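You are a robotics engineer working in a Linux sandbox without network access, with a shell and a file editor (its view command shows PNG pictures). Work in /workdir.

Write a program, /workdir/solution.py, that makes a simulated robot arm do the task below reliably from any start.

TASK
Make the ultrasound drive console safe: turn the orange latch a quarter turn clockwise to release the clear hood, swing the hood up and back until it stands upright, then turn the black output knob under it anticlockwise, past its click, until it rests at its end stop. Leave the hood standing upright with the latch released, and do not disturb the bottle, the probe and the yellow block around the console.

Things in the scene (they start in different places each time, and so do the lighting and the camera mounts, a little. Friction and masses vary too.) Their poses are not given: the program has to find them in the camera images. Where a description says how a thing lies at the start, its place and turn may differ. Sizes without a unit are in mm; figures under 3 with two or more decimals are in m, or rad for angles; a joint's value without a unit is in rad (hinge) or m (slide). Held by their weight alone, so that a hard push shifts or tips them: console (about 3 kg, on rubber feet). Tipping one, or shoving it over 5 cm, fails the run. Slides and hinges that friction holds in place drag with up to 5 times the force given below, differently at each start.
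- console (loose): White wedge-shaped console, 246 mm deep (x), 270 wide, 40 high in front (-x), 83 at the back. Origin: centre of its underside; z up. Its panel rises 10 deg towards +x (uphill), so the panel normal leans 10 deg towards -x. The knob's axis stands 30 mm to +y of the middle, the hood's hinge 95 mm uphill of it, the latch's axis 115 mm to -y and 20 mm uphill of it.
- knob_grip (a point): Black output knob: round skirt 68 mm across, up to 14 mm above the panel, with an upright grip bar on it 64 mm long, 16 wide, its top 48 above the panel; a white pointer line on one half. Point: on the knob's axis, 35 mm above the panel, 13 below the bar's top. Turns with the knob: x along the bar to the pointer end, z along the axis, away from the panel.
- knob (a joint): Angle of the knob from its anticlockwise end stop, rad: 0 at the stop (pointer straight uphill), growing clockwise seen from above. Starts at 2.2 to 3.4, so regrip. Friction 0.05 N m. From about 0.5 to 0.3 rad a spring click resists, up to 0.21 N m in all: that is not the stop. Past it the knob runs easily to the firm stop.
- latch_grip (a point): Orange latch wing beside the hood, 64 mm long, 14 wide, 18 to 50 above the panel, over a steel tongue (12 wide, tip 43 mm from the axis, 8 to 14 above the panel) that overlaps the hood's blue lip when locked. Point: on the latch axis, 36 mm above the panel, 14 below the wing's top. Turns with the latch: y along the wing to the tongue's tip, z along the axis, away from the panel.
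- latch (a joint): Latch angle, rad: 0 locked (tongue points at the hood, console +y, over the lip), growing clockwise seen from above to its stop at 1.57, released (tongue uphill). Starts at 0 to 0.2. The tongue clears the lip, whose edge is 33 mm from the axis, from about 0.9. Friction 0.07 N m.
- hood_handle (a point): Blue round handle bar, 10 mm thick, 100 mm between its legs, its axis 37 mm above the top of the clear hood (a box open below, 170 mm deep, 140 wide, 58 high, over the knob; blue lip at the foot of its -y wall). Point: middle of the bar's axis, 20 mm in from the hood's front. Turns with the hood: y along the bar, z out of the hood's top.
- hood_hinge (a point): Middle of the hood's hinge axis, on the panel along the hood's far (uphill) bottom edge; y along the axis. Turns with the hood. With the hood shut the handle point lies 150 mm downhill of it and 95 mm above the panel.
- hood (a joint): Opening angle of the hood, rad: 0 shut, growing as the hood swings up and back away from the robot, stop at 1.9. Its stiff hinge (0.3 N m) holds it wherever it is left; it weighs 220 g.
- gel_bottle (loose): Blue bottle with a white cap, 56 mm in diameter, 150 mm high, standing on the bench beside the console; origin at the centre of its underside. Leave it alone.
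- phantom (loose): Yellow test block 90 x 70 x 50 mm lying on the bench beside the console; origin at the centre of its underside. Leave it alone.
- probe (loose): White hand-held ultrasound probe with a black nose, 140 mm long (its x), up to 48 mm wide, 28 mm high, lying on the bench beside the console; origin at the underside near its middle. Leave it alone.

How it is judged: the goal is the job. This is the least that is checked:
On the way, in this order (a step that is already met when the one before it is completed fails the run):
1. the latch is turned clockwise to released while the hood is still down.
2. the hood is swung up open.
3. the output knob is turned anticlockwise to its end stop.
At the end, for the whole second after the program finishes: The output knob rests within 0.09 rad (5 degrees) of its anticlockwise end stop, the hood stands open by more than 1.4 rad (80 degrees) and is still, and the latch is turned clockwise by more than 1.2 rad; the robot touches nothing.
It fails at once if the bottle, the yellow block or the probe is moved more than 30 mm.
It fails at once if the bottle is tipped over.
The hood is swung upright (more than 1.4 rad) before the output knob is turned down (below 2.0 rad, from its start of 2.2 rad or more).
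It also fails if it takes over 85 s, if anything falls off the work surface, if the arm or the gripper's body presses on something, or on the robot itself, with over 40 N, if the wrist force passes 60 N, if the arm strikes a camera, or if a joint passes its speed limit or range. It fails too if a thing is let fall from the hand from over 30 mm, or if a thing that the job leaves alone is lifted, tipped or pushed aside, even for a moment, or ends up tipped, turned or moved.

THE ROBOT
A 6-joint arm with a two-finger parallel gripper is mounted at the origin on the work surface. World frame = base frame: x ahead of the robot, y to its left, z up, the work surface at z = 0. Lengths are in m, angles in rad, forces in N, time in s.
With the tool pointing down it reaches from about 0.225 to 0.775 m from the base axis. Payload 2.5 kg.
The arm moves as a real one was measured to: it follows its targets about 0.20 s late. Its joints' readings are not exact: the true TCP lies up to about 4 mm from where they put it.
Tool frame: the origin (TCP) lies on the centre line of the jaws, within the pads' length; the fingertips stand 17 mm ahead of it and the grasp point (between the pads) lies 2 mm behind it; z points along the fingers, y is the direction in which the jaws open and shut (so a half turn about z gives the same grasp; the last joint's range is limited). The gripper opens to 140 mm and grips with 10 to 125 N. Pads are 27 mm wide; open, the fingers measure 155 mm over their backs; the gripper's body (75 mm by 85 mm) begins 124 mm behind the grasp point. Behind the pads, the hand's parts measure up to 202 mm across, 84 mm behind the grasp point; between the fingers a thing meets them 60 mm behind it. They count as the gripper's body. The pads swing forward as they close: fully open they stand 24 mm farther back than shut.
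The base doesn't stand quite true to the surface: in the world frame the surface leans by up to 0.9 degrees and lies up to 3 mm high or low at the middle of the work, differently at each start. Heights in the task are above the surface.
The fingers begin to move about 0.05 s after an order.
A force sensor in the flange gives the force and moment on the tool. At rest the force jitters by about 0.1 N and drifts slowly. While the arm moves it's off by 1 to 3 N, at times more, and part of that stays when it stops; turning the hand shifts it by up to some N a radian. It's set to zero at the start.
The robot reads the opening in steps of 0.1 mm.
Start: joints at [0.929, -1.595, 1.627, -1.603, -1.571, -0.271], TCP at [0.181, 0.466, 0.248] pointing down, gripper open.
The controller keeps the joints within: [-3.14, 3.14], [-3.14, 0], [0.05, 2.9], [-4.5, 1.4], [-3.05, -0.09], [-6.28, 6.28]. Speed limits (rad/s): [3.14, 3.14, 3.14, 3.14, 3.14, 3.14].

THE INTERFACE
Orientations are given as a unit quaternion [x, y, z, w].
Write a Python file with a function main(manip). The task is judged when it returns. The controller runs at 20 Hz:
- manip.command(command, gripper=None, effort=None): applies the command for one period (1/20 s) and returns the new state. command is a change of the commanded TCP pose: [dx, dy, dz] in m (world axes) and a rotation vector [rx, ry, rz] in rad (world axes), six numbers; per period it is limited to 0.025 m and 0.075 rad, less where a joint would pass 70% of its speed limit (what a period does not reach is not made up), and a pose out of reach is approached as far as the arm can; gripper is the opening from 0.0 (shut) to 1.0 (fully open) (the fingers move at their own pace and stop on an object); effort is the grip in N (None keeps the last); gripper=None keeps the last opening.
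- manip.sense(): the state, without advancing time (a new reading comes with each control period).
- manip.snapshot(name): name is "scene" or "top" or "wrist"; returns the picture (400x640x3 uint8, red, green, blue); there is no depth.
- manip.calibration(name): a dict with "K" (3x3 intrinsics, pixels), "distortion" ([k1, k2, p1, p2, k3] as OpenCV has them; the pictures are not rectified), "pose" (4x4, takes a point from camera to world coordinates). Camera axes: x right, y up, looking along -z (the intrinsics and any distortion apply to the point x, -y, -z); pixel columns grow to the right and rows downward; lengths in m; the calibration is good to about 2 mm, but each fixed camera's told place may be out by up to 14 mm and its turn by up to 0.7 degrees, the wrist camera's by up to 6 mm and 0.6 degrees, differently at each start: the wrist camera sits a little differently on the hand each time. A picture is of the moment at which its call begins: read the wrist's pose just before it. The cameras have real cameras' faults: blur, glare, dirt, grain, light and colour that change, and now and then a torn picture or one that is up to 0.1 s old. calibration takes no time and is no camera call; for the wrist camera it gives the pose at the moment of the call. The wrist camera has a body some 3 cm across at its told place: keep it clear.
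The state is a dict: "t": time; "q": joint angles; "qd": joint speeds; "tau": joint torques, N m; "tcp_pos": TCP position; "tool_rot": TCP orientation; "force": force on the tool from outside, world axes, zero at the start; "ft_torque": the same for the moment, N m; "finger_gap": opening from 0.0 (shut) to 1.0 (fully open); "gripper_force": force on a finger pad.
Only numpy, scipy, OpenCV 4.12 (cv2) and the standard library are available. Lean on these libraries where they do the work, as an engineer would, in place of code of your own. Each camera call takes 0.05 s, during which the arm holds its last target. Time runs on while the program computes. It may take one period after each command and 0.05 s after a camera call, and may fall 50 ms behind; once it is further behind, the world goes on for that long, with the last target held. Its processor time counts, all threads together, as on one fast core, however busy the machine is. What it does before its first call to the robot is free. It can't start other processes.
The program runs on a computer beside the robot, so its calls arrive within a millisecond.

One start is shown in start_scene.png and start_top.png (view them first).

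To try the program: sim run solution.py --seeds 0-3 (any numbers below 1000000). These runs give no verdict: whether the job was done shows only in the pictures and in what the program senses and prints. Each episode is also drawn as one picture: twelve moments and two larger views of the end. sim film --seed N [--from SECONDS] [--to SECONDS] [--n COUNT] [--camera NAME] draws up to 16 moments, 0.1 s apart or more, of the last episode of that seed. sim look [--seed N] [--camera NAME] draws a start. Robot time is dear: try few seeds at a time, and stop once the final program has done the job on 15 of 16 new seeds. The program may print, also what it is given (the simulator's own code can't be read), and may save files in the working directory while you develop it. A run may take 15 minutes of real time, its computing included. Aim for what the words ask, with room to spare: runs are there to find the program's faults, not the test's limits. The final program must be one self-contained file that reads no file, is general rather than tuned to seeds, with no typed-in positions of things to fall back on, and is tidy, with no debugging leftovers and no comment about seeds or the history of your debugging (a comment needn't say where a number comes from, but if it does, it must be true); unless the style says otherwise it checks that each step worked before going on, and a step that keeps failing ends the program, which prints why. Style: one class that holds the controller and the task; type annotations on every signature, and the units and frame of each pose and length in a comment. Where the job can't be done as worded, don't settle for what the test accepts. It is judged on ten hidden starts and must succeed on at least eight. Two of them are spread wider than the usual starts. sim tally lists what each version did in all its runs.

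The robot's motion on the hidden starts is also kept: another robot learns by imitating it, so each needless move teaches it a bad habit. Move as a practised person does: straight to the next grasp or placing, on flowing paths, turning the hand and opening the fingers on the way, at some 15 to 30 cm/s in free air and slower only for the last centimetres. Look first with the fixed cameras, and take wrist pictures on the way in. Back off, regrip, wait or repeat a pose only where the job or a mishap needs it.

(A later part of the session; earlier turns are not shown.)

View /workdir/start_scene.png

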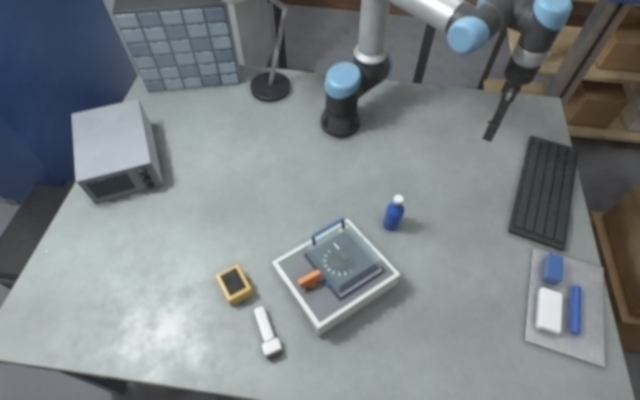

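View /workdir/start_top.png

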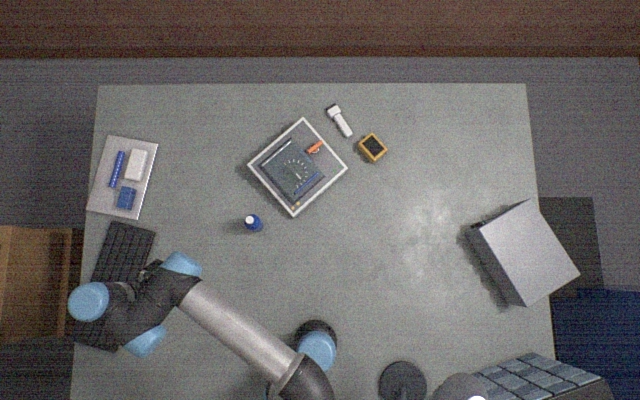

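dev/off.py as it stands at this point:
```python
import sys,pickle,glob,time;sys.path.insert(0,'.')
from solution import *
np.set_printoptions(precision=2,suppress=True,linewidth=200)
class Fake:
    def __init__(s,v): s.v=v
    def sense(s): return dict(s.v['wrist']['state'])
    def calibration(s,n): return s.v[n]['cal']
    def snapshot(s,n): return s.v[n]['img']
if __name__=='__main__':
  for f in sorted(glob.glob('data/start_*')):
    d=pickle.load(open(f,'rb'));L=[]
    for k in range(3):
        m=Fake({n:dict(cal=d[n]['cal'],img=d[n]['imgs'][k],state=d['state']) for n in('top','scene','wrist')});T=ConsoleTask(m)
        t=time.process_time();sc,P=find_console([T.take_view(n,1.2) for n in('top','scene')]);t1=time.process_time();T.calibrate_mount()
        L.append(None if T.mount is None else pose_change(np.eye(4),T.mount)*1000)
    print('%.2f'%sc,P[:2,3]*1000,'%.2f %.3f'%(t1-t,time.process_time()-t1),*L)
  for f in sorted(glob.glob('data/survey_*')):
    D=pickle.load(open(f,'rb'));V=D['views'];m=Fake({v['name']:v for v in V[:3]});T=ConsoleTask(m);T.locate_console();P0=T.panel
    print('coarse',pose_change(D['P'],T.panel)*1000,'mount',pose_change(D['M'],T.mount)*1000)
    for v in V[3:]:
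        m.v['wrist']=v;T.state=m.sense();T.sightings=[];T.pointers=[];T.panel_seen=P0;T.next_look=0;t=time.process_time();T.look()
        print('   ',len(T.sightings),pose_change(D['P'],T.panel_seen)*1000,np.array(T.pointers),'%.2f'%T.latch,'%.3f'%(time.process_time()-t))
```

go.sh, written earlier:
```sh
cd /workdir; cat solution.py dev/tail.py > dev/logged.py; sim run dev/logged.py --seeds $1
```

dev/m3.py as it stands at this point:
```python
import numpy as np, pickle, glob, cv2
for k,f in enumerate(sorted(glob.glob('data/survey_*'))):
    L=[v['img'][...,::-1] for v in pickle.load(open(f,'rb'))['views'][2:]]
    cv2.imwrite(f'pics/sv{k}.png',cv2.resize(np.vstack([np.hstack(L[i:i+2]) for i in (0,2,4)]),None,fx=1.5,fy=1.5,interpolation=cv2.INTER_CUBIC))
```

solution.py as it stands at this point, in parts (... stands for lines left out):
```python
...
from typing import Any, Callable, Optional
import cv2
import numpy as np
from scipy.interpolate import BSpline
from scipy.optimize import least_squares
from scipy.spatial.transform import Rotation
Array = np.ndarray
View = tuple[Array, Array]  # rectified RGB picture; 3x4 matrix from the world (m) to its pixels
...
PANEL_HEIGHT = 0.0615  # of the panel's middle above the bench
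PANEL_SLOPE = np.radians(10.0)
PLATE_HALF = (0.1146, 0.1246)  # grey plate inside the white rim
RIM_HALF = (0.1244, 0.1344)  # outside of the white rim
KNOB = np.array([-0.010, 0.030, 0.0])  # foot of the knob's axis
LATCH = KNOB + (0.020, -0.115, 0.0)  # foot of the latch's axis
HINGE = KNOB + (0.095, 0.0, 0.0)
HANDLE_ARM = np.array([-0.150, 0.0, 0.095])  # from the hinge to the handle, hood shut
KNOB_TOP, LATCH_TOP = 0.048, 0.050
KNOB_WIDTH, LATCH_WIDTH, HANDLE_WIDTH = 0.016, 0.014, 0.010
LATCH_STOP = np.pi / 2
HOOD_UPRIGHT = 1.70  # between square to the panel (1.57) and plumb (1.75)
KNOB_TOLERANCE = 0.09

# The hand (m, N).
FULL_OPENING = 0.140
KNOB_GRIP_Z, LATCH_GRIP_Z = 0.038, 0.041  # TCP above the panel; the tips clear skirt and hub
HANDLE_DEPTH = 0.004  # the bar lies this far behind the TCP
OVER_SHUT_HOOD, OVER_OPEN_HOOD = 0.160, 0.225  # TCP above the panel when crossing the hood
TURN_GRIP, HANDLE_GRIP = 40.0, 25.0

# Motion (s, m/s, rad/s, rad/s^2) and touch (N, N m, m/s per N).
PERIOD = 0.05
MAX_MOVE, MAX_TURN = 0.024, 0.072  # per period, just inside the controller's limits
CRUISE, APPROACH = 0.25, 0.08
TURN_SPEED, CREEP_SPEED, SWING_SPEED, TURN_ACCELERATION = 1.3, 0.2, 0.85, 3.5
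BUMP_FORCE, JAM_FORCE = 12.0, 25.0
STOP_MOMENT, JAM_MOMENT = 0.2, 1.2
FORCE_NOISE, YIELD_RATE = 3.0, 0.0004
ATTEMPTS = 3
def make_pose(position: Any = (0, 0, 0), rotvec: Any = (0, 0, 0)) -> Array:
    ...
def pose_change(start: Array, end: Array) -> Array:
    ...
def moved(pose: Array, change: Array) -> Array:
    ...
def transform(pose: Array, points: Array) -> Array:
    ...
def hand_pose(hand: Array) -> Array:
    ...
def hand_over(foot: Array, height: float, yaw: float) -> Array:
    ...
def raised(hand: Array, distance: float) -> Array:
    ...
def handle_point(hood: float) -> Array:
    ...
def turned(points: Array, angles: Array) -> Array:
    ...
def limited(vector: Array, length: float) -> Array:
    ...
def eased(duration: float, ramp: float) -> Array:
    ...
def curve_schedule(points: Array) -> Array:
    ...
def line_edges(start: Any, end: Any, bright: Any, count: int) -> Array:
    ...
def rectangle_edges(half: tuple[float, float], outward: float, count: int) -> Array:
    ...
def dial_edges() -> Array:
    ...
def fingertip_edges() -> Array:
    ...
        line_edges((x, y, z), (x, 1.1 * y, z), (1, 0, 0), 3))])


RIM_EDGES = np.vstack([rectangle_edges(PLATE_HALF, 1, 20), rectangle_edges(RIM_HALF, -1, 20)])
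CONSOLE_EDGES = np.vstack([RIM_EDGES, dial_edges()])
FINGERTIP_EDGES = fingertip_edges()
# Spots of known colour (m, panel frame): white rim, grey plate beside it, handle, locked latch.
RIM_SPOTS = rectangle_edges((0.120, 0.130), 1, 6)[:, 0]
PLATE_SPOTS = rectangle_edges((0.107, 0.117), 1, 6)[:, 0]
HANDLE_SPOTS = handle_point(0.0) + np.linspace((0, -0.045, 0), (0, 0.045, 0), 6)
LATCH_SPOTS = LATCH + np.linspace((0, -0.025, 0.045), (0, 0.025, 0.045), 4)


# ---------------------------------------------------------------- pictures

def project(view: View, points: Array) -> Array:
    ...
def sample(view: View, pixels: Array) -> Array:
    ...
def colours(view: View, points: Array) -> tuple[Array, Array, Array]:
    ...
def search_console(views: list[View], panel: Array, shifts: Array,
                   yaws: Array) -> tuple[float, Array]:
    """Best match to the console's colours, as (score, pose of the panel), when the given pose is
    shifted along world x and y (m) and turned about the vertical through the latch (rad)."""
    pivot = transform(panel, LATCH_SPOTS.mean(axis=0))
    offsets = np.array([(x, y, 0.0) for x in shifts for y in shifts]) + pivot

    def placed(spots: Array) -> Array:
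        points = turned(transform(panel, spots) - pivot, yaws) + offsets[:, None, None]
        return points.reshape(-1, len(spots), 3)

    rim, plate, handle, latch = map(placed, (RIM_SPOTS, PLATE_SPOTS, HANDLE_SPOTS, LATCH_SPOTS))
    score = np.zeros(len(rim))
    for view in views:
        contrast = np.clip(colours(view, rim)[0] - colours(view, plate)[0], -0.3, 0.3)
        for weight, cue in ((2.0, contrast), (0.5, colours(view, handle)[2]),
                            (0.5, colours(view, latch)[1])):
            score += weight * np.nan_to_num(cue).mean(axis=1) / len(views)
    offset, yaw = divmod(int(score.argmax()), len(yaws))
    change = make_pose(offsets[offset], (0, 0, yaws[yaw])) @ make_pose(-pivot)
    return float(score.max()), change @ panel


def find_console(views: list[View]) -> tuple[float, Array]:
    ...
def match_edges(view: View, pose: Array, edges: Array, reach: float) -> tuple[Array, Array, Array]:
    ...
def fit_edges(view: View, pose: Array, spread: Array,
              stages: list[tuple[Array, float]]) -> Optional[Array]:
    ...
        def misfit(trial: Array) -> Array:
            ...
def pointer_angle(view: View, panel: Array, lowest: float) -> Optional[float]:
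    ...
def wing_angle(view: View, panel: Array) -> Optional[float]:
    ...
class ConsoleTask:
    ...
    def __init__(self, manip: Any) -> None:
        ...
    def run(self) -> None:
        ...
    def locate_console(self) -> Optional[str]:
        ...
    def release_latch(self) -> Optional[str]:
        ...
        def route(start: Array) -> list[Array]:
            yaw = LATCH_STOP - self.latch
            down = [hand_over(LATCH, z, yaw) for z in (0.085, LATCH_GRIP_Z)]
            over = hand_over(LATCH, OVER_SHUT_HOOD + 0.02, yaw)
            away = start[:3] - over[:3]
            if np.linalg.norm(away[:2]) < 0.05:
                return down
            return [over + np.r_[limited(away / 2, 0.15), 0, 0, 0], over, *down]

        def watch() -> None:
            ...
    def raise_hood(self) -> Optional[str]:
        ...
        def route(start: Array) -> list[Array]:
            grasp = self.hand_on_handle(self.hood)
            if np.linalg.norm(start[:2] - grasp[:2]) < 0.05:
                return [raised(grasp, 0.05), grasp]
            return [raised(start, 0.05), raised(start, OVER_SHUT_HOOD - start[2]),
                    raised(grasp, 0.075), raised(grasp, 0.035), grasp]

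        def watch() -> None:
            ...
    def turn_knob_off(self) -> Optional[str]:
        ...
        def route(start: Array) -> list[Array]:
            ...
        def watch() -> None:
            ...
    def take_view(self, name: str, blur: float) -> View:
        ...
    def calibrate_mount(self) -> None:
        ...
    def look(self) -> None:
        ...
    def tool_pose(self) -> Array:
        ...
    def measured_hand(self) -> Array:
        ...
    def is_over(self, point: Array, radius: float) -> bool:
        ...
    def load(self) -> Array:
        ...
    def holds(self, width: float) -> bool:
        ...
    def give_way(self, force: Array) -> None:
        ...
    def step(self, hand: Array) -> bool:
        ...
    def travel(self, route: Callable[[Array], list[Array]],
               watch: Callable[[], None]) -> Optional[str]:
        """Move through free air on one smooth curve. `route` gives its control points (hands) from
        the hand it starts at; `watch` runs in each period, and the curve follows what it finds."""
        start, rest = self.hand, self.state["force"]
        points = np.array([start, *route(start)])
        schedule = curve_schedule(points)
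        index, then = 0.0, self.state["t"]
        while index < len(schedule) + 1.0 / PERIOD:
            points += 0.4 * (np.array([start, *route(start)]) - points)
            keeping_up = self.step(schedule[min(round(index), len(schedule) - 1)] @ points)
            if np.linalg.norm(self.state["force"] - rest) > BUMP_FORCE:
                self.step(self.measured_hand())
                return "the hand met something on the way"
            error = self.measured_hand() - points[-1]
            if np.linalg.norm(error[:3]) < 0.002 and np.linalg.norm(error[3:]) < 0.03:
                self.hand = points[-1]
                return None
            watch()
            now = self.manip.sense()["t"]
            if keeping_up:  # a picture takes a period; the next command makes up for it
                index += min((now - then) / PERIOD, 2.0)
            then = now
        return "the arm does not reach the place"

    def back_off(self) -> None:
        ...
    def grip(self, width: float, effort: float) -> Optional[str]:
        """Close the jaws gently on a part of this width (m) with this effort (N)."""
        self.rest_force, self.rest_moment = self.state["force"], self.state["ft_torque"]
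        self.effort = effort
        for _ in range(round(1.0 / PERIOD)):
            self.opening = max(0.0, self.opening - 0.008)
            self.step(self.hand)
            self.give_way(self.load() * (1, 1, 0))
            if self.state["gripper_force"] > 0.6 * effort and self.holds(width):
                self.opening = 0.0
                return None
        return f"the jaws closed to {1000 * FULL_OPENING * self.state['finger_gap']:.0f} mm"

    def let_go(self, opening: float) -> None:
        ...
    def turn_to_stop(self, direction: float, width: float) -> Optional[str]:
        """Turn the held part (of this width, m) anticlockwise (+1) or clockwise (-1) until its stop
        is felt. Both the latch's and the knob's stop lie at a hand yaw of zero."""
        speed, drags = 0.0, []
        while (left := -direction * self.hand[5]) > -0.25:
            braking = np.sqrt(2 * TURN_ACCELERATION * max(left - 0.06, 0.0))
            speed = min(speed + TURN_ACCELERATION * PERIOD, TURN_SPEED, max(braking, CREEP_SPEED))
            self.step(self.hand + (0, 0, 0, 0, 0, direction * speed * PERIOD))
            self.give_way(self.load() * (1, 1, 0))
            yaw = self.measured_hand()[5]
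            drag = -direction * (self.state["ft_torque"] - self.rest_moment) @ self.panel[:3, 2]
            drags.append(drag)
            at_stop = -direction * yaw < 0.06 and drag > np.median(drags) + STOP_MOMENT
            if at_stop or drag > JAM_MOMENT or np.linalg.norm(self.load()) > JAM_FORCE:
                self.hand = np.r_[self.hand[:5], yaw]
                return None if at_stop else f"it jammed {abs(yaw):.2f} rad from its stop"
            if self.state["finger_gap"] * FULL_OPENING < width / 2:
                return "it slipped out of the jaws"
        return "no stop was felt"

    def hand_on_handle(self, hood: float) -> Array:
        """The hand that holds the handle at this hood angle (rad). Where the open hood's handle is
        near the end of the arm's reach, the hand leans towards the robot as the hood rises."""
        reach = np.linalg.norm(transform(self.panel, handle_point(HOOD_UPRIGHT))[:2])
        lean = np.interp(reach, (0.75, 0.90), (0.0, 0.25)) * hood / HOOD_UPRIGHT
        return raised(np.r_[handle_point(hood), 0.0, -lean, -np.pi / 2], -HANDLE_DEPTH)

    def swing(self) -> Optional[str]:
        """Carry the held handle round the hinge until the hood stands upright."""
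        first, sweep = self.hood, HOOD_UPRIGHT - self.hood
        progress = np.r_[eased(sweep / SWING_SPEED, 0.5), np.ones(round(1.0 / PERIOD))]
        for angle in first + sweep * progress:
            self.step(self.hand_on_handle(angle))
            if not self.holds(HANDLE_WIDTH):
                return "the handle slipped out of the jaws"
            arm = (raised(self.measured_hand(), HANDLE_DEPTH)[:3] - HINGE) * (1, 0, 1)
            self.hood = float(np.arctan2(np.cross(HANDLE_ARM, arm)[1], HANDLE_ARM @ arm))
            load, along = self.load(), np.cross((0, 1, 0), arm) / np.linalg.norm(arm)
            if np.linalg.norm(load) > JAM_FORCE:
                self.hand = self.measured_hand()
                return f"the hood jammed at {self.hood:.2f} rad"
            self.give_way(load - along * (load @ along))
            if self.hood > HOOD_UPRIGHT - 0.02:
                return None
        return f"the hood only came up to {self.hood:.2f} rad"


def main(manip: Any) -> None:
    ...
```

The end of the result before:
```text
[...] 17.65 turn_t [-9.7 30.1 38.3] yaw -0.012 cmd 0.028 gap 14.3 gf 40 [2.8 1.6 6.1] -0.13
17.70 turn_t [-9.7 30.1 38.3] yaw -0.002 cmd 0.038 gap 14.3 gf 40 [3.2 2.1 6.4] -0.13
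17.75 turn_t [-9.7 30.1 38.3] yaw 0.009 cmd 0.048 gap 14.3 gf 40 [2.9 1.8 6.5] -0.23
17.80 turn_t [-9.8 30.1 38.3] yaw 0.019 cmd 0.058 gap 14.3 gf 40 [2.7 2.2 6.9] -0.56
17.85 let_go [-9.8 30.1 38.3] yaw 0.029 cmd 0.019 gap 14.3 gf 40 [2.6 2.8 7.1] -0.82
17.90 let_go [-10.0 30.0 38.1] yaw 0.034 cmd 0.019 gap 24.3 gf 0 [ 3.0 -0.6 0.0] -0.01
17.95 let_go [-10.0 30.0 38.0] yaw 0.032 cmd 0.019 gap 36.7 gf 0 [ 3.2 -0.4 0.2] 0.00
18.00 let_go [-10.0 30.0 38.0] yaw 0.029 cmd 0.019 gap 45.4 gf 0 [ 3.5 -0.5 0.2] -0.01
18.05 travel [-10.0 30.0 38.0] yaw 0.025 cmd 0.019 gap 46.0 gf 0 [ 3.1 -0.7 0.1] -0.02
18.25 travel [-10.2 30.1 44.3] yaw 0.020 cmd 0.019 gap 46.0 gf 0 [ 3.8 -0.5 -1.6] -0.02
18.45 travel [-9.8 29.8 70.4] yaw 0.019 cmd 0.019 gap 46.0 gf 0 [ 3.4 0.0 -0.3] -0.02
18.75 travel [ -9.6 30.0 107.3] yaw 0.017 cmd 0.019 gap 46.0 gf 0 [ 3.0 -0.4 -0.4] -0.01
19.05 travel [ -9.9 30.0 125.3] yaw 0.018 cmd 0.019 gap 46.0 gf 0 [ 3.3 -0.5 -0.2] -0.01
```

```bash
cd /workdir; python3 - <<'E'
s=open('solution.py').read()
def rep(a,b,n=1):
    global s
    assert s.count(a)==n,a
    s=s.replace(a,b)
rep("HANDLE_DEPTH = 0.004  # the bar lies this far behind the TCP","HANDLE_DEPTH = 0.007  # the bar lies this far behind the TCP when the hood is shut")
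rep('''        near the end of the arm's reach, the hand leans towards the robot as the hood rises."""''','''        near the end of the arm's reach, the hand leans towards the robot as the hood rises.
        The turning bar rolls along the pad that pushes it, towards the tip."""''')
rep('''        return raised(np.r_[handle_point(hood), 0.0, -lean, -np.pi / 2], -HANDLE_DEPTH)''','''        rolled = HANDLE_WIDTH / 2 * (hood + lean)
        return raised(np.r_[handle_point(hood), 0.0, -lean, -np.pi / 2], rolled - HANDLE_DEPTH)''')
rep('''            arm = (raised(self.measured_hand(), HANDLE_DEPTH)[:3] - HINGE) * (1, 0, 1)
''','''            bar = handle_point(angle) + self.measured_hand()[:3] - self.hand[:3]
            arm = (bar - HINGE) * (1, 0, 1)
''')
rep("self.give_way(self.load() * (1, 1, 0))","self.give_way(self.load())",2)
rep("np.linalg.norm(error[:3]) < 0.002","np.linalg.norm(error[:3]) < 0.004")
rep("OVER_SHUT_HOOD, OVER_OPEN_HOOD = 0.160, 0.225","OVER_SHUT_HOOD, OVER_OPEN_HOOD = 0.145, 0.225")
rep("OVER_SHUT_HOOD + 0.02","OVER_SHUT_HOOD + 0.035")
rep('''[raised(start, 0.05), raised(start, OVER_SHUT_HOOD - start[2]),
                    raised(grasp, 0.075), raised(grasp, 0.035), grasp]''','''[raised(start, 0.04), hand_over(start, 0.11, start[5] - 0.2),
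                    hand_over(grasp, OVER_SHUT_HOOD + 0.01, grasp[5]), raised(grasp, 0.035), grasp]''')
open('solution.py','w').write(s)
E
cat > dev/dbg.py <<'E'
import sys;sys.path.insert(0,'dev')
from off import *
import solution as S
D=pickle.load(open(sorted(glob.glob('data/survey_*'))[2],'rb'));V=D['views'];m=Fake({v['name']:v for v in V[:3]});T=ConsoleTask(m);T.locate_console()
o=S.search_console
def sc(*a):
    r=o(*a);print(r[0],pose_change(D['P'],r[1])*1000,o(a[0],D['P'],np.zeros(1),np.zeros(1))[0]);return r
S.search_console=sc
P0=T.panel
for v in V[3:]:
    m.v['wrist']=v;T.state=m.sense();T.next_look=0;T.panel_seen=P0;T.look()
E
python3 dev/dbg.py
```

```text
0.39240527153015137 [ -3.04  -5.51  -1.67  -7.88  -7.55 -11.17] 0.3667837828397751
0.3929227888584137 [  1.54  -8.75  -2.43  -7.88  -7.55 -11.17] 0.3536621481180191
0.28414058685302734 [-0.36 -0.34 -2.16  1.02 -7.39 40.43] 0.2701396495103836
0.5994645953178406 [ 2.53 -4.17 -2.62 -3.43 -7.47 14.63] 0.5576204359531403
0.46914076805114746 [ -3.74  -1.57  -1.58  -7.88  -7.55 -11.17] 0.39742591977119446
```

```bash
cd /workdir; python3 - <<'E'
s=open('solution.py').read()
def rep(a,b,n=1):
    global s
    assert s.count(a)==n,a
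    s=s.replace(a,b)
rep('''RIM_SPOTS = rectangle_edges((0.120, 0.130), 1, 6)[:, 0]
PLATE_SPOTS = rectangle_edges((0.107, 0.117), 1, 6)[:, 0]''','''RIM_SPOTS = rectangle_edges((0.119, 0.129), 1, 8)[:, 0]
PLATE_SPOTS = rectangle_edges((0.110, 0.120), 1, 8)[:, 0]''')
rep('''np.clip(colours(view, rim)[0] - colours(view, plate)[0], -0.3, 0.3)
        for weight, cue in ((2.0, contrast),''','''np.tanh((colours(view, rim)[0] - colours(view, plate)[0]) / 0.15)
        for weight, cue in ((0.6, contrast),''')
open('solution.py','w').write(s)
E
python3 dev/dbg.py; OMP_NUM_THREADS=1 OPENBLAS_NUM_THREADS=1 python3 dev/off.py | cut -c1-80; rm data/run_*; bash dev/go.sh 9,11,7 ; python3 dev/show.py data/run_*
```

```text
0.47523845732212067 [-1.68 -0.91 -1.93 -3.49 -7.47 14.26] 0.4694090634584427
0.4836694747209549 [ 1.51  3.73 -2.5  -3.49 -7.47 14.26] 0.4536312520503998
0.339260533452034 [ 2.21 -0.21 -2.59 -3.49 -7.47 14.26] 0.32845379412174225
0.6780053526163101 [ 2.9  -4.15 -2.68 -3.49 -7.47 14.26] 0.6394888162612915
0.5613579750061035 [ -3.37  -1.56  -1.64  -7.94  -7.55 -11.54] 0.48637931048870087
0.83 [568.73 -14.42] 0.07 0.018 [-2.36  1.76 -1.33  9.03 -7.92 -7.38] [-2.32  1.
0.96 [615.    25.86] 0.07 0.018 [-0.5   3.44  1.93  3.06  0.84  4.56] [-0.51  3.
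0.90 [545.15  65.32] 0.06 0.017 [ 4.2   2.75 -0.67 -1.49 -2.69 -4.62] [ 4.07  2.
0.98 [526.67 -74.64] 0.06 0.017 [-0.38 -0.18 -3.01  3.38 -5.4  -2.39] [-0.35 -0.
0.89 [627.85 -36.22] 0.06 0.016 [-1.2  -5.27  0.96  1.92 -1.3   2.05] [-1.36 -5.
0.96 [574.17 -91.77] 0.07 0.018 [-0.11 -3.96  3.36  6.94 -3.22 -9.51] [-0.08 -3.
0.87 [ 539.55 -133.92] 0.07 0.016 [-1.2   1.57 -4.57 -1.45 -1.14 -5.7 ] [-1.13  
0.89 [516.75 206.66] 0.07 0.018 [ 2.15  0.83 -1.89 -0.55 -0.36 -6.29] [ 2.1   0.
0.78 [503.48  57.12] 0.07 0.016 [ 3.28  1.46 -1.22  1.31  4.08  2.54] [ 3.34  1.
0.69 [659.86  71.24] 0.07 0.018 [-2.47 -0.02 -1.68 -0.18 -2.17 -1.18] [-2.5  -0.
0.92 [497.8  -40.26] 0.07 0.019 [ 4.15  2.54  3.29 -0.41 -3.01 -5.46] [ 4.16  2.
0.61 [491.31 -43.51] 0.07 0.019 [-1.8   3.18  2.54  3.74  1.04  3.38] [-1.33  3.
coarse [ 4.42 -4.44 -0.12  1.11  9.6   3.  ] mount [ 0.13  0.46 -0.86 -1.61  0.9
    1 [-0.35 -0.5  -1.52  1.28  4.12  0.99] [2.98] 0.13 0.022
    1 [-0.15 -0.15 -1.89  0.18  3.81  2.15] [2.97] 0.13 0.022
    1 [-0.45  0.28 -1.48  1.56  3.73  1.63] [2.97] 0.14 0.022
    1 [ 0.47  0.34 -1.49  1.26  2.96  1.53] [2.98] 0.14 0.022
    1 [ 0.62 -0.21 -1.39 -1.53  1.64  0.75] [2.98] 0.14 0.020
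coarse [ -1.88  15.03   0.87   8.46 -16.93  12.78] mount [-0.13  1.47 -0.76 -7.3
    1 [-0.41 -1.88 -1.08 -0.21  1.41  3.77] [2.44] 0.06 0.023
    1 [-0.41 -1.11 -1.69 -3.02  4.01  3.91] [2.44] 0.05 0.022
    1 [-1.5   0.22 -0.77  3.89 10.11  3.79] [2.44] 0.05 0.021
    1 [ 0.76  1.48 -1.01  5.49 -0.8   4.2 ] [2.44] 0.06 0.022
    1 [ 1.57 -0.3  -0.31  2.86 -6.43  0.99] [2.45] 0.05 0.021
coarse [-2.37  3.03 -1.84 -3.49 -7.47 14.26] mount [ 0.06 -0.77  0.3   3.44  1.0
    1 [-0.53  0.62  0.14  4.83  1.38  3.16] [2.83] 0.07 0.020
    1 [-0.44  0.47 -0.18  7.58  3.65  2.85] [2.86] 0.06 0.021
    1 [ 0.33  0.33  0.26  1.58 -5.33  2.62] [2.85] 0.06 0.021
    1 [ 0.68 -0.33  0.45 -8.61 -1.87  1.72] [2.85] 0.07 0.023
    1 [-0.2  -0.18  0.22 -1.3   8.03  1.33] [2.85] 0.09 0.023
coarse [ 5.   13.93 -0.34 -6.56 -4.    0.35] mount [-0.93 -0.14  0.28  0.96 -2.8
    1 [0.2  0.21 0.52 2.25 0.47 5.41] [3.02] 0.08 0.020
    1 [-0.21  0.3   0.24  2.02  1.38  5.67] [3.01] 0.08 0.024
    1 [ 0.23 -0.25  0.46  0.4   0.45  5.81] [3.02] 0.07 0.022
    1 [ 0.43 -0.07  0.94 -2.99  2.5   5.03] [3.02] 0.07 0.022
    1 [0.03 0.19 0.71 2.   4.85 5.33] [3.01] 0.08 0.023
seed 9: ran (20.0 s)
  peaks (forces smoothed over 0.04 s; joint_speed as a share of its limit): {'wrist_N': 13.37, 'joint_speed': 0.41}
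  printed:
    Console safe: latch released, hood upright, knob at its stop.
    /workdir/data/run_1799217784_66_7.pkl
seed 11: ran (19.85 s)
  peaks (forces smoothed over 0.04 s; joint_speed as a share of its limit): {'wrist_N': 13.01, 'joint_speed': 0.5}
  printed:
    Console safe: latch released, hood upright, knob at its stop.
    /workdir/data/run_1799217782_49_-4.pkl
seed 7: ran (18.75 s)
  peaks (forces smoothed over 0.04 s; joint_speed as a share of its limit): {'wrist_N': 13.4, 'joint_speed': 0.5}
  printed:
    Console safe: latch released, hood upright, knob at its stop.
    /workdir/data/run_1799217782_52_21.pkl
seed 7 drawn, picture: /workdir/pics/film_20_7.png
seed 9 drawn, picture: /workdir/pics/film_20_9.png
seed 11 drawn, picture: /workdir/pics/film_20_11.png
3 run
data/run_1799217782_49_-4.pkl mount ok
 locate_conso  0.00- 0.10 L0.10 H0.00 K2.80 [ 0.0 -0.0  0.0 -0.0]  
 travel        0.10- 3.70 L0.11 H0.00 K3.16 [ 7.2  7.0 -4.9 -5.9] shots 6 seen 5 ptr 3.16 3.16 3.14 3.15 3.16 
 grip          3.70- 4.00 L0.11 H0.00 K3.16 [-0.1  0.0  0.3  0.0] F [ 4.1  0.2 10.9] Mz med 0.01 max 0.10 yaw 1.461 gap 12.4 
 turn_to_stop  4.00- 5.90 L0.11 H0.00 K3.16 [-0.8  0.6  0.5  0.0] F [ 5.7  4.8 11.4] Mz med 0.15 max 0.48 yaw -0.012 gap 12.2 
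 let_go        5.90- 6.05 L1.57 H0.00 K3.16 [ 0.0  0.0 -0.0  0.0]  
 travel        6.05- 8.15 L1.57 H0.00 K3.16 [ 0.0  0.0 -0.0  0.0] shots 0 seen 5 ptr 3.16 3.16 3.14 3.15 3.16 
 grip          8.15- 8.45 L1.57 H0.00 K3.16 [ 0.1 -0.0  0.1  0.0] F [5.4 1.2 5.3] Mz med 0.02 max 0.04 yaw -1.571 gap 8.5 
 swing         8.45-11.05 L1.57 H1.68 K3.16 [ 0.0 -1.1  0.9  0.0] F [12.2  4.9 12.6] Mz med 0.01 max 0.03 yaw -1.571 gap 8.3 
 let_go       11.05-11.15 L1.57 H1.68 K3.16 [ 0.0  0.0 -0.0  0.0]  
 travel       11.15-13.75 L1.57 H1.68 K3.18 [ 1.1  1.7 -1.1 -1.3] shots 7 seen 6 ptr 3.14 3.15 3.18 3.18 3.18 3.18 
 grip         13.75-14.05 L1.57 H1.68 K3.18 [-0.1  0.1  0.3 -0.0] F [ 4.2  4.0 10.5] Mz med 0.01 max 0.06 yaw -3.180 gap 14.3 
 turn_to_stop 14.05-17.30 L1.57 H1.68 K3.18 [-0.3  0.4  0.2 -0.0] F [ 4.2  4.0 10.8] Mz med 0.17 max 0.54 yaw 0.016 gap 14.3 
 let_go       17.30-17.50 L1.57 H1.68 K-0.02 [ 0.0  0.0 -0.0 -0.0]  
 travel       17.50-18.55 L1.57 H1.68 K-0.01 [ 0.2 -0.8 -0.2  2.2] shots 4 seen 3 ptr -0.01 -0.01 0.00 
data/run_1799217782_52_21.pkl mount ok
 locate_conso  0.00- 0.10 L0.10 H0.00 K2.80 [0.0 0.0 0.0 0.0]  
 travel        0.10- 3.05 L0.19 H0.00 K2.93 [ 4.4 -7.9  1.6 -5.5] shots 6 seen 5 ptr 2.93 2.92 2.92 2.93 2.93 
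 grip          3.05- 3.35 L0.19 H0.00 K2.93 [-0.2  0.0  0.4 -0.0] F [ 7.7  1.0 14.7] Mz med 0.02 max 0.10 yaw 1.380 gap 12.2 
 turn_to_stop  3.35- 5.20 L0.19 H0.00 K2.93 [-0.9  0.4  0.8 -0.0] F [ 6.9  3.7 12.3] Mz med 0.17 max 0.64 yaw -0.013 gap 12.2 
 let_go        5.20- 5.35 L1.57 H0.00 K2.93 [-0.0  0.0 -0.0 -0.0]  
 travel        5.35- 7.40 L1.57 H0.00 K2.93 [-0.0  0.0 -0.0 -0.0] shots 0 seen 5 ptr 2.93 2.92 2.92 2.93 2.93 
 grip          7.40- 7.70 L1.57 H0.00 K2.93 [ 0.0 -0.0  0.0 -0.0] F [4.3 0.5 2.8] Mz med 0.01 max 0.03 yaw -1.571 gap 8.5 
 swing         7.70-10.30 L1.57 H1.68 K2.93 [ 0.1 -1.4  1.1 -0.0] F [11.3  5.7 12.5] Mz med 0.02 max 0.06 yaw -1.571 gap 8.3 
 let_go       10.30-10.40 L1.57 H1.68 K2.93 [ 0.0  0.0  0.0 -0.0]  
 travel       10.40-12.85 L1.56 H1.68 K2.94 [ 3.1  4.3 -1.5 -2.2] shots 6 seen 5 ptr 2.91 2.92 2.94 2.95 2.95 
 grip         12.85-13.15 L1.56 H1.68 K2.94 [-0.1 -0.0  0.2  0.0] F [3.5 1.4 9.0] Mz med 0.01 max 0.18 yaw -2.940 gap 14.3 
 turn_to_stop 13.15-16.20 L1.56 H1.68 K2.94 [-0.8 -0.4  1.0  0.0] F [4.6 4.6 9.3] Mz med 0.20 max 0.43 yaw 0.014 gap 14.3 
 let_go       16.20-16.40 L1.56 H1.68 K-0.01 [0.0 0.0 0.0 0.0]  
 travel       16.40-17.45 L1.56 H1.68 K-0.01 [-1.6 -0.6 -1.0  2.4] shots 4 seen 4 ptr -0.01 -0.01 -0.01 -0.01 
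data/run_1799217784_66_7.pkl mount ok
 locate_conso  0.00- 0.10 L0.10 H0.00 K2.80 [-0.0 -0.0  0.0 -0.0]  
 travel        0.10- 3.95 L0.05 H0.00 K3.03 [-10.9  -4.6  -1.9   1.5] shots 5 seen 4 ptr 3.03 3.03 3.02 3.03 
 grip          3.95- 4.25 L0.05 H0.00 K3.03 [ 0.0  0.0  0.1 -0.0] F [0.7 1.8 4.6] Mz med 0.01 max 0.08 yaw 1.521 gap 12.2 
 turn_to_stop  4.25- 6.20 L0.05 H0.00 K3.03 [-0.2 -0.2  0.4 -0.0] F [3.0 3.3 5.1] Mz med 0.11 max 0.64 yaw -0.013 gap 12.2 
 let_go        6.20- 6.35 L1.57 H0.00 K3.03 [ 0.0  0.0 -0.0 -0.0]  
 travel        6.35- 8.45 L1.57 H0.00 K3.03 [ 0.0  0.0 -0.0 -0.0] shots 0 seen 4 ptr 3.03 3.03 3.02 3.03 
 grip          8.45- 8.75 L1.57 H0.00 K3.03 [ 0.0  0.0  0.0 -0.0] F [2.1 0.7 2.6] Mz med 0.01 max 0.02 yaw -1.571 gap 8.5 
 swing         8.75-11.35 L1.57 H1.68 K3.03 [-0.4  0.0  0.9 -0.0] F [14.1  3.3  9.8] Mz med 0.02 max 0.04 yaw -1.571 gap 8.3 
 let_go       11.35-11.45 L1.57 H1.68 K3.03 [ 0.0  0.0  0.0 -0.0]  
 travel       11.45-14.00 L1.53 H1.68 K3.03 [-1.2 -0.3 -0.9 -3.1] shots 6 seen 4 ptr 3.01 3.02 3.04 3.05 
 grip         14.00-14.30 L1.53 H1.68 K3.03 [-0.0  0.1  0.2 -0.0] F [2.3 2.6 8.2] Mz med 0.01 max 0.11 yaw -3.035 gap 14.3 
 turn_to_stop 14.30-17.45 L1.53 H1.68 K3.03 [ 3.1 -1.6  0.6 -0.0] F [8.5 8.1 6.8] Mz med 0.14 max 0.57 yaw 0.020 gap 14.3 
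 let_go       17.45-17.65 L1.53 H1.68 K-0.02 [ 0.0  0.0  0.0 -0.0]  
 travel       17.65-18.70 L1.57 H1.68 K-0.01 [-0.6  1.7 -0.8  3.6] shots 4 seen 4 ptr -0.01 -0.00 -0.00 -0.01
```

View /workdir/pics/film_20_9.png

```bash
cd /workdir; python3 dev/show.py -v data/run_*66_7.pkl > /tmp/o; head -40 /tmp/o | grep -A5 'travel  '; grep swing /tmp/o | awk 'NR%2==0' | tr -s ' '; python3 dev/show.py -v data/run_*52_21.pkl > /tmp/o; head -40 /tmp/o | grep -A5 'travel  '; grep swing /tmp/o | awk 'NR%2==0' | tr -s ' '; sim film --seed 9 --from 10.8 --to 14.2 --n 12 --camera wrist
```

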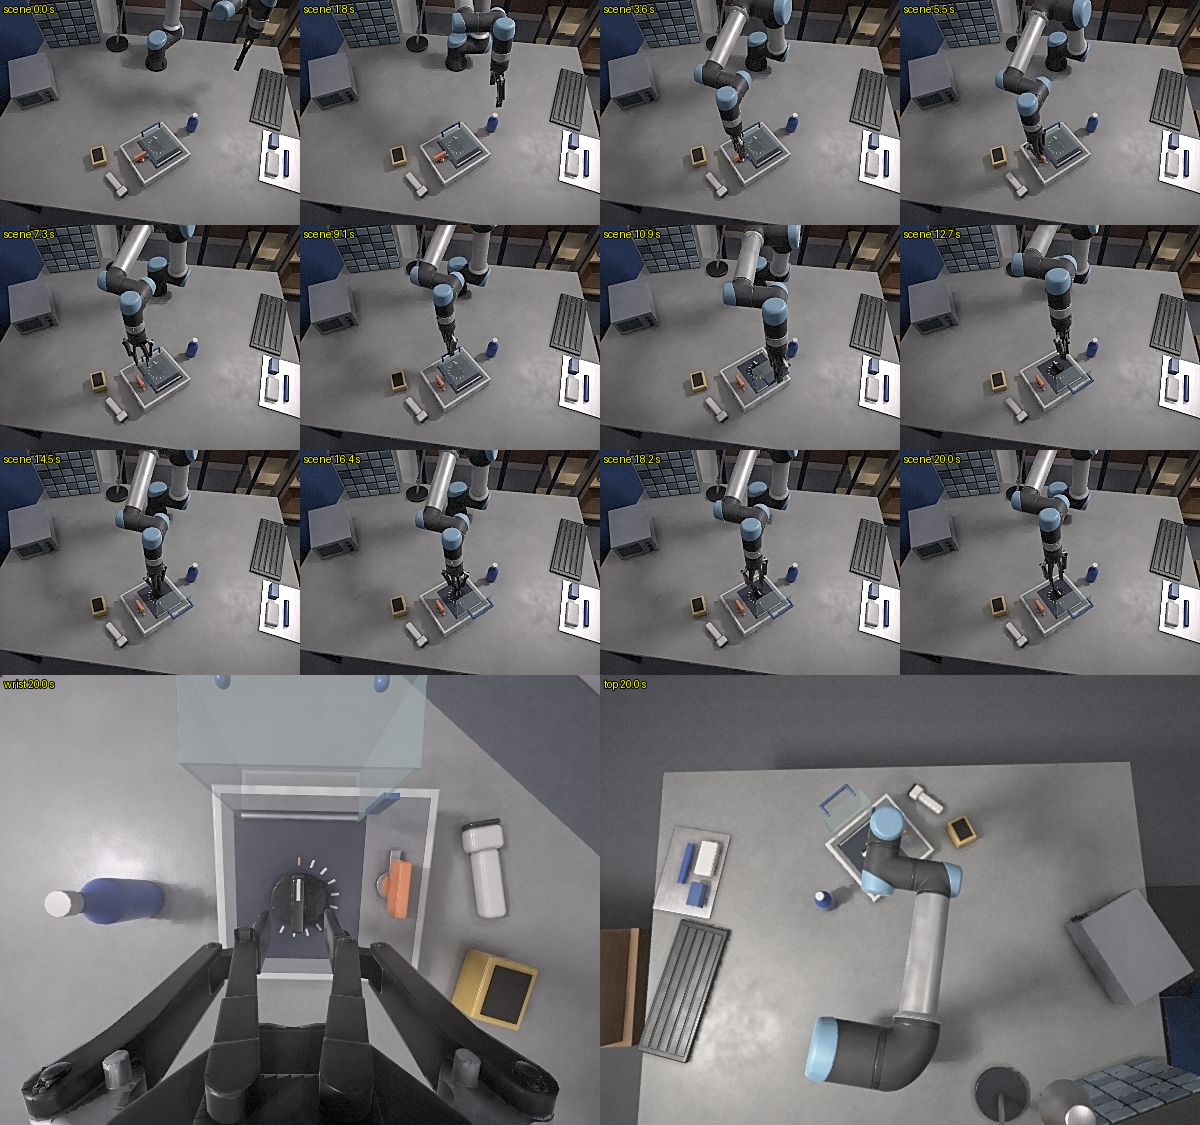

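```text
 travel        0.10- 3.95 L0.05 H0.00 K3.03 [-10.9  -4.6  -1.9   1.5] shots 5 seen 4 ptr 3.03 3.03 3.02 3.03 
         [ 0.1 -0.0  0.1  0.1 -0.5 -0.3]
         [ 0.0  0.0  0.0 -0.1  1.2 -0.5]
         [-0.0 -0.0 -0.0 -2.8  0.1  0.6]
         [-0.1  0.1 -0.2  0.5 -0.1  0.3]
 grip          3.95- 4.25 L0.05 H0.00 K3.03 [ 0.0  0.0  0.1 -0.0] F [0.7 1.8 4.6] Mz med 0.01 max 0.08 yaw 1.521 gap 12.2 
--
 travel        6.35- 8.45 L1.57 H0.00 K3.03 [ 0.0  0.0 -0.0 -0.0] shots 0 seen 4 ptr 3.03 3.03 3.02 3.03 
         [ 0.3  0.1 -0.4  0.1 -0.5 -0.3]
         [ 0.3  0.1 -0.5 -0.1  1.2 -0.5]
         [ 0.2  0.1 -0.5 -2.8  0.1  0.6]
         [ 0.1  0.3 -0.7  0.5 -0.1  0.3]
 grip          8.45- 8.75 L1.57 H0.00 K3.03 [ 0.0  0.0  0.0 -0.0] F [2.1 0.7 2.6] Mz med 0.01 max 0.02 yaw -1.571 gap 8.5 
--
 travel       11.45-14.00 L1.53 H1.68 K3.03 [-1.2 -0.3 -0.9 -3.1] shots 6 seen 4 ptr 3.01 3.02 3.04 3.05 
         [-0.1 -0.2  0.7 -5.6 -3.7 -0.6]
         [-0.1 -0.0  0.4 -3.2 -2.0  0.5]
         [ 0.1  0.0 -0.4  3.2  4.6 -0.4]
         [ 0.5  0.1 -0.5  8.4  2.0  0.4]
 grip         14.00-14.30 L1.53 H1.68 K3.03 [-0.0  0.1  0.2 -0.0] F [2.3 2.6 8.2] Mz med 0.01 max 0.11 yaw -3.035 gap 14.3 
--
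 travel       17.65-18.70 L1.57 H1.68 K-0.01 [-0.6  1.7 -0.8  3.6] shots 4 seen 4 ptr -0.01 -0.00 -0.00 -0.01 
         [ 0.0  0.0 -0.0 -0.2 -1.4  1.2]
         [ 0.0 -0.0  0.1  0.2 -0.2  0.1]
         [-0.0  0.0  0.0 -0.2  1.1 -0.1]
         [-0.0 -0.1 -0.1  2.4  0.2 -0.2]
0.20 travel [-80.7 609.7 203.8] yaw 0.505 cmd 0.509 gap 140.1 gf 0 [-0.1  0.1  0.1] -0.01
8.80 swing [-64.7 30.0 88.3] yaw -1.571 cmd -1.571 gap 8.5 gf 26 [1.9 1.0 3.2] -0.01
8.90 swing [-64.6 30.1 88.4] yaw -1.571 cmd -1.571 gap 8.5 gf 25 [ 1.8 -0.7 -2.6] -0.01
9.00 swing [-64.1 30.2 89.5] yaw -1.571 cmd -1.571 gap 8.5 gf 25 [ 1.4 -2.9 -9.2] -0.00
9.10 swing [-61.9 30.2 93.1] yaw -1.571 cmd -1.571 gap 8.5 gf 25 [-0.5 -2.6 -9.4] 0.01
9.20 swing [-57.9 30.2 98.9] yaw -1.571 cmd -1.571 gap 8.5 gf 25 [-2.9 -2.0 -8.5] 0.02
9.30 swing [-51.7 30.1 106.9] yaw -1.572 cmd -1.571 gap 8.5 gf 25 [-6.7 -0.5 -6.1] 0.02
9.40 swing [-43.3 30.0 116.5] yaw -1.572 cmd -1.571 gap 8.5 gf 25 [-10.7 1.4 -1.9] 0.02
9.50 swing [-33.0 29.8 126.5] yaw -1.572 cmd -1.571 gap 8.5 gf 25 [-14.1 2.2 1.9] 0.03
9.60 swing [-21.4 29.6 136.1] yaw -1.572 cmd -1.571 gap 8.5 gf 25 [-13.5 3.3 3.4] 0.03
9.70 swing [ -8.8 29.5 144.9] yaw -1.572 cmd -1.571 gap 8.5 gf 25 [-11.3 1.7 2.8] 0.03
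9.80 swing [ 4.3 29.4 152.8] yaw -1.572 cmd -1.571 gap 8.5 gf 25 [-10.1 0.0 1.9] 0.01
9.90 swing [ 18.0 29.4 159.5] yaw -1.572 cmd -1.571 gap 8.5 gf 24 [-8.6 -0.6 0.7] 0.01
10.00 swing [ 32.1 29.4 165.1] yaw -1.572 cmd -1.571 gap 8.3 gf 24 [-8.7 0.2 0.4] 0.02
10.10 swing [ 46.6 29.4 169.5] yaw -1.572 cmd -1.571 gap 8.3 gf 24 [-9.0 -0.4 0.8] 0.03
10.20 swing [ 61.4 29.3 172.7] yaw -1.572 cmd -1.571 gap 8.3 gf 24 [-8.3 -0.2 2.3] 0.02
10.30 swing [ 76.4 29.3 174.5] yaw -1.571 cmd -1.571 gap 8.3 gf 24 [-7.6 -1.3 1.6] 0.02
10.40 swing [ 91.5 29.3 175.2] yaw -1.571 cmd -1.571 gap 8.3 gf 24 [-7.3 -0.6 3.1] 0.02
10.50 swing [106.5 29.2 174.5] yaw -1.571 cmd -1.571 gap 8.3 gf 24 [-8.0 -0.1 4.5] 0.02
10.60 swing [121.4 29.2 172.5] yaw -1.571 cmd -1.571 gap 8.3 gf 24 [-7.1 -0.2 5.2] 0.01
10.70 swing [136.0 29.2 169.3] yaw -1.571 cmd -1.571 gap 8.3 gf 24 [-7.4 -0.4 4.9] 0.00
10.80 swing [150.2 29.2 164.9] yaw -1.571 cmd -1.571 gap 8.3 gf 24 [-5.7 -0.8 5.5] 0.00
10.90 swing [163.7 29.2 159.4] yaw -1.571 cmd -1.571 gap 8.3 gf 24 [-5.0 -2.2 6.4] 0.01
11.00 swing [175.2 29.3 153.6] yaw -1.571 cmd -1.571 gap 8.3 gf 24 [-3.5 -1.6 6.4] -0.01
11.10 swing [184.3 29.3 148.2] yaw -1.571 cmd -1.571 gap 8.3 gf 24 [-4.1 -0.8 6.7] -0.03
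11.20 swing [190.8 29.3 144.0] yaw -1.571 cmd -1.571 gap 8.3 gf 24 [-4.7 -2.4 5.6] -0.03
11.30 swing [194.8 29.3 141.1] yaw -1.571 cmd -1.571 gap 8.3 gf 24 [-4.5 -2.1 5.7] -0.04
 travel        0.10- 3.05 L0.19 H0.00 K2.93 [ 4.4 -7.9  1.6 -5.5] shots 6 seen 5 ptr 2.93 2.92 2.92 2.93 2.93 
         [ 0.4 -0.6  0.8  0.0 -0.0  0.1]
         [ 0.2 -0.4  0.4 -0.5  0.0  0.0]
         [-0.0  0.0 -0.0 -2.2  1.1 -0.4]
         [-0.2  0.5 -0.1  0.8  0.3 -0.2]
         [-0.3  0.8 -0.4  4.4 -1.5  0.3]
--
 travel        5.35- 7.40 L1.57 H0.00 K2.93 [-0.0  0.0 -0.0 -0.0] shots 0 seen 5 ptr 2.93 2.92 2.92 2.93 2.93 
         [ 1.6 -1.0 -0.4  0.0 -0.0  0.1]
         [ 1.3 -0.8 -0.8 -0.5  0.0  0.0]
         [ 1.1 -0.4 -1.2 -2.2  1.1 -0.4]
         [ 1.0  0.1 -1.3  0.8  0.3 -0.2]
         [ 0.8  0.4 -1.6  4.4 -1.5  0.3]
--
 travel       10.40-12.85 L1.56 H1.68 K2.94 [ 3.1  4.3 -1.5 -2.2] shots 6 seen 5 ptr 2.91 2.92 2.94 2.95 2.95 
         [-0.3  0.8 -0.2 -8.2  2.7 -1.2]
         [-0.0  0.4 -0.0 -5.7  0.0  0.0]
         [ 0.2 -0.0 -0.2 -0.0  2.0 -1.0]
         [ 0.2 -0.3  0.2  2.0 -0.3  0.5]
         [ 0.0 -0.3  0.2  1.6 -0.2  1.5]
--
 travel       16.40-17.45 L1.56 H1.68 K-0.01 [-1.6 -0.6 -1.0  2.4] shots 4 seen 4 ptr -0.01 -0.01 -0.01 -0.01 
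         [ 0.1  0.2  0.0 -0.3 -2.1 -0.2]
         [ 0.0  0.1 -0.0 -0.1 -0.2 -0.4]
         [-0.0 -0.1  0.0  0.3  0.3  0.5]
         [-0.2 -0.1 -0.0  0.1  0.2  0.2]
0.20 travel [-269.5  293.0  237.1] yaw 1.095 cmd 1.098 gap 140.1 gf 0 [-0.1 -0.2  0.1] 0.00
7.75 swing [-64.3 29.9 88.5] yaw -1.571 cmd -1.571 gap 8.5 gf 26 [ 4.4 -0.3 2.7] 0.04
7.85 swing [-64.3 29.9 88.6] yaw -1.571 cmd -1.571 gap 8.5 gf 26 [ 4.8 -0.0 -3.7] 0.02
7.95 swing [-64.1 29.8 89.7] yaw -1.571 cmd -1.571 gap 8.5 gf 25 [ 4.8 0.1 -12.2] 0.03
8.05 swing [-62.0 29.8 93.3] yaw -1.571 cmd -1.571 gap 8.5 gf 25 [ 2.6 -0.7 -11.8] 0.03
8.15 swing [-58.2 29.8 99.0] yaw -1.571 cmd -1.571 gap 8.5 gf 25 [-2.3 -1.6 -9.5] 0.03
8.25 swing [-52.1 29.7 106.7] yaw -1.571 cmd -1.571 gap 8.5 gf 26 [-8.6 -3.9 -4.5] 0.04
8.35 swing [-43.4 29.8 116.2] yaw -1.571 cmd -1.571 gap 8.5 gf 26 [-9.1 -4.0 -4.2] 0.06
8.45 swing [-32.9 29.9 126.3] yaw -1.571 cmd -1.571 gap 8.5 gf 25 [-10.4 -3.1 -1.8] 0.03
8.55 swing [-21.3 29.9 135.9] yaw -1.571 cmd -1.571 gap 8.5 gf 25 [-10.7 -3.6 -0.1] 0.02
8.65 swing [ -8.9 29.8 144.7] yaw -1.571 cmd -1.571 gap 8.5 gf 25 [-9.9 -4.2 1.4] 0.01
8.75 swing [ 4.3 29.8 152.6] yaw -1.571 cmd -1.571 gap 8.5 gf 25 [-11.1 -5.5 2.3] 0.04
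8.85 swing [ 18.0 29.8 159.3] yaw -1.571 cmd -1.571 gap 8.5 gf 25 [-9.6 -5.2 2.7] 0.03
8.95 swing [ 32.2 29.8 164.9] yaw -1.571 cmd -1.571 gap 8.5 gf 25 [-9.2 -5.4 2.9] 0.04
9.05 swing [ 46.8 29.8 169.3] yaw -1.571 cmd -1.571 gap 8.5 gf 25 [-9.2 -5.0 2.5] 0.03
9.15 swing [ 61.6 29.8 172.4] yaw -1.571 cmd -1.571 gap 8.5 gf 24 [-7.5 -5.1 2.2] 0.02
9.25 swing [ 76.6 29.8 174.3] yaw -1.571 cmd -1.571 gap 8.5 gf 24 [-8.6 -4.4 3.3] 0.03
9.35 swing [ 91.7 29.8 174.8] yaw -1.571 cmd -1.571 gap 8.5 gf 24 [-7.6 -4.4 3.8] 0.02
9.45 swing [106.8 29.8 174.1] yaw -1.571 cmd -1.571 gap 8.5 gf 24 [-8.0 -4.0 4.5] 0.03
9.55 swing [121.6 29.8 172.2] yaw -1.571 cmd -1.571 gap 8.3 gf 24 [-5.9 -2.5 5.0] 0.04
9.65 swing [136.3 29.9 168.9] yaw -1.571 cmd -1.571 gap 8.3 gf 24 [-6.1 -2.6 5.9] 0.01
9.75 swing [150.5 29.9 164.5] yaw -1.571 cmd -1.571 gap 8.3 gf 24 [-5.3 -2.3 6.4] 0.02
9.85 swing [164.0 30.0 159.0] yaw -1.571 cmd -1.571 gap 8.3 gf 24 [-3.6 -1.3 6.6] 0.01
9.95 swing [175.5 30.0 153.1] yaw -1.571 cmd -1.571 gap 8.3 gf 24 [-4.3 -1.3 6.2] 0.01
10.05 swing [184.5 30.1 147.7] yaw -1.571 cmd -1.571 gap 8.3 gf 24 [-4.4 -0.2 5.5] 0.00
10.15 swing [191.0 30.1 143.4] yaw -1.571 cmd -1.571 gap 8.3 gf 24 [-4.7 -0.2 5.1] -0.00
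10.25 swing [195.1 30.1 140.6] yaw -1.571 cmd -1.571 gap 8.3 gf 24 [-4.0 0.6 5.5] -0.00
picture: /workdir/pics/part_0_9.png
```

View /workdir/pics/part_0_9.png

```bash
cd /workdir; cat > dev/clear.py <<'E'
import sys,pickle;sys.path.insert(0,'.')
from solution import *
def box(p,lo,hi): return np.linalg.norm(np.maximum(0,np.maximum(np.array(lo)-p,p-np.array(hi))),axis=1).min()
def pts(gap):
    g=gap/2;tip=.017-.024*(gap/.14)**2
    P=[(x,s*y,z) for x in(-.0135,0,.0135) for s in(-1,1) for y in(g,g+.0075) for z in np.linspace(tip,tip-.065,14)]
    P+=[(x,s*y,z) for x in(-.018,0,.018) for s in(-1,1) for y,z in zip(np.linspace(g+.025,.066,8),np.linspace(tip-.06,-.14,8))]
    return np.array(P)
for f in sys.argv[1:]:
    L=pickle.load(open(f,'rb'));out=[];hood=0
    for e in L['ev']:
        if e['n'] in('travel','turn_to_stop','let_go'):
            dh=db=9;zmin=9;v=[];last=None
            for r in L['steps']:
                s=r['s']
                if not e['t0']<s['t']<=e['t1']: continue
                W=make_pose(s['tcp_pos'],Rotation.from_quat(s['tool_rot']).as_rotvec());w=transform(W,pts(s['finger_gap']*.14))
                p=transform(np.linalg.inv(e['panel']),w);h=Rotation.from_euler('y',-e['hood']).apply(p-HINGE)
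                dh=min(dh,box(h,(-.17,-.07,0),(0,.07,.058)));db=min(db,box(h,(-.155,-.06,.09),(-.145,.06,.1)))
                o=(abs(p[:,0])>.15)|(abs(p[:,1])>.16)
                if o.any(): zmin=min(zmin,w[o,2].min())
                if last: v.append(np.linalg.norm(s['tcp_pos']-last['tcp_pos'])/(s['t']-last['t']))
                last=s
            if e['n']!='let_go': out.append('%s hood %.0f bar %.0f z %.0f v %.2f'%(e['n'][:4],dh*1e3,db*1e3,min(999,zmin*1e3),max(v)))
    print(f[-12:],' | '.join(out))
E
python3 dev/clear.py data/run_*
```

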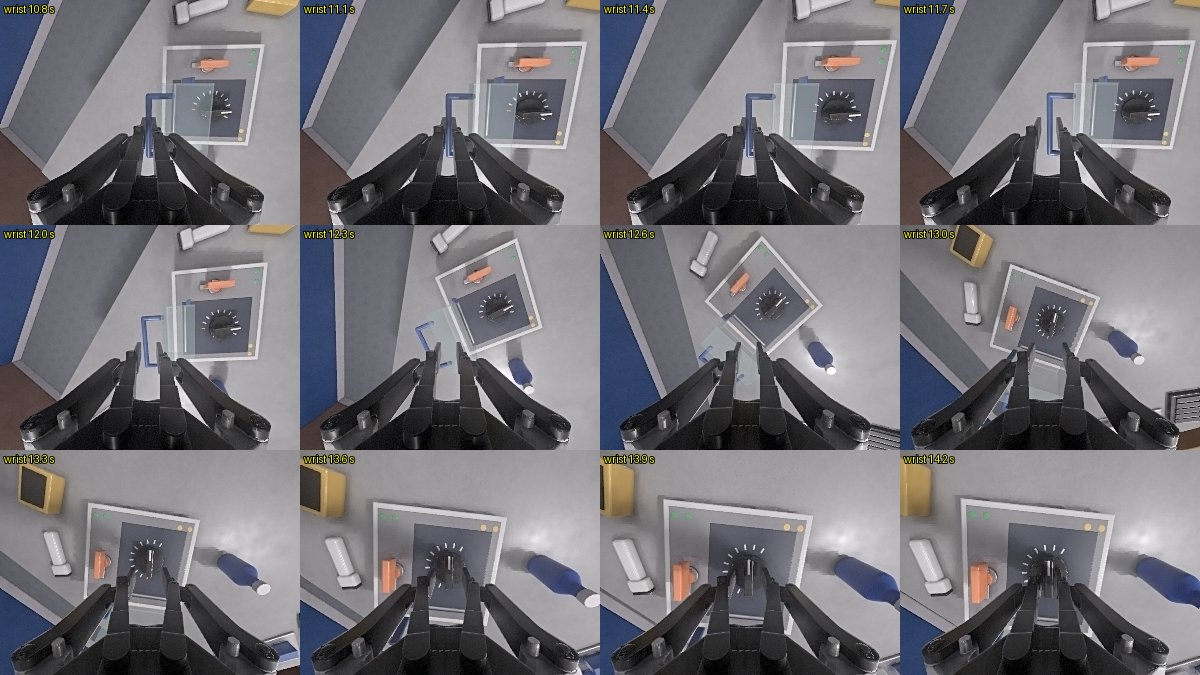

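```text
82_49_-4.pkl trav hood 29 bar 39 z 222 v 0.25 | turn hood 26 bar 46 z 999 v 0.00 | trav hood 17 bar 15 z 999 v 0.18 | trav hood 12 bar 7 z 211 v 0.25 | turn hood 46 bar 138 z 999 v 0.00 | trav hood 83 bar 181 z 999 v 0.15
82_52_21.pkl trav hood 25 bar 37 z 226 v 0.25 | turn hood 26 bar 45 z 999 v 0.00 | trav hood 17 bar 15 z 999 v 0.18 | trav hood 11 bar 7 z 217 v 0.25 | turn hood 46 bar 137 z 999 v 0.00 | trav hood 82 bar 182 z 999 v 0.15
784_66_7.pkl trav hood 27 bar 41 z 226 v 0.25 | turn hood 26 bar 46 z 999 v 0.00 | trav hood 17 bar 15 z 999 v 0.18 | trav hood 11 bar 5 z 207 v 0.25 | turn hood 48 bar 139 z 999 v 0.00 | trav hood 82 bar 180 z 999 v 0.15
```

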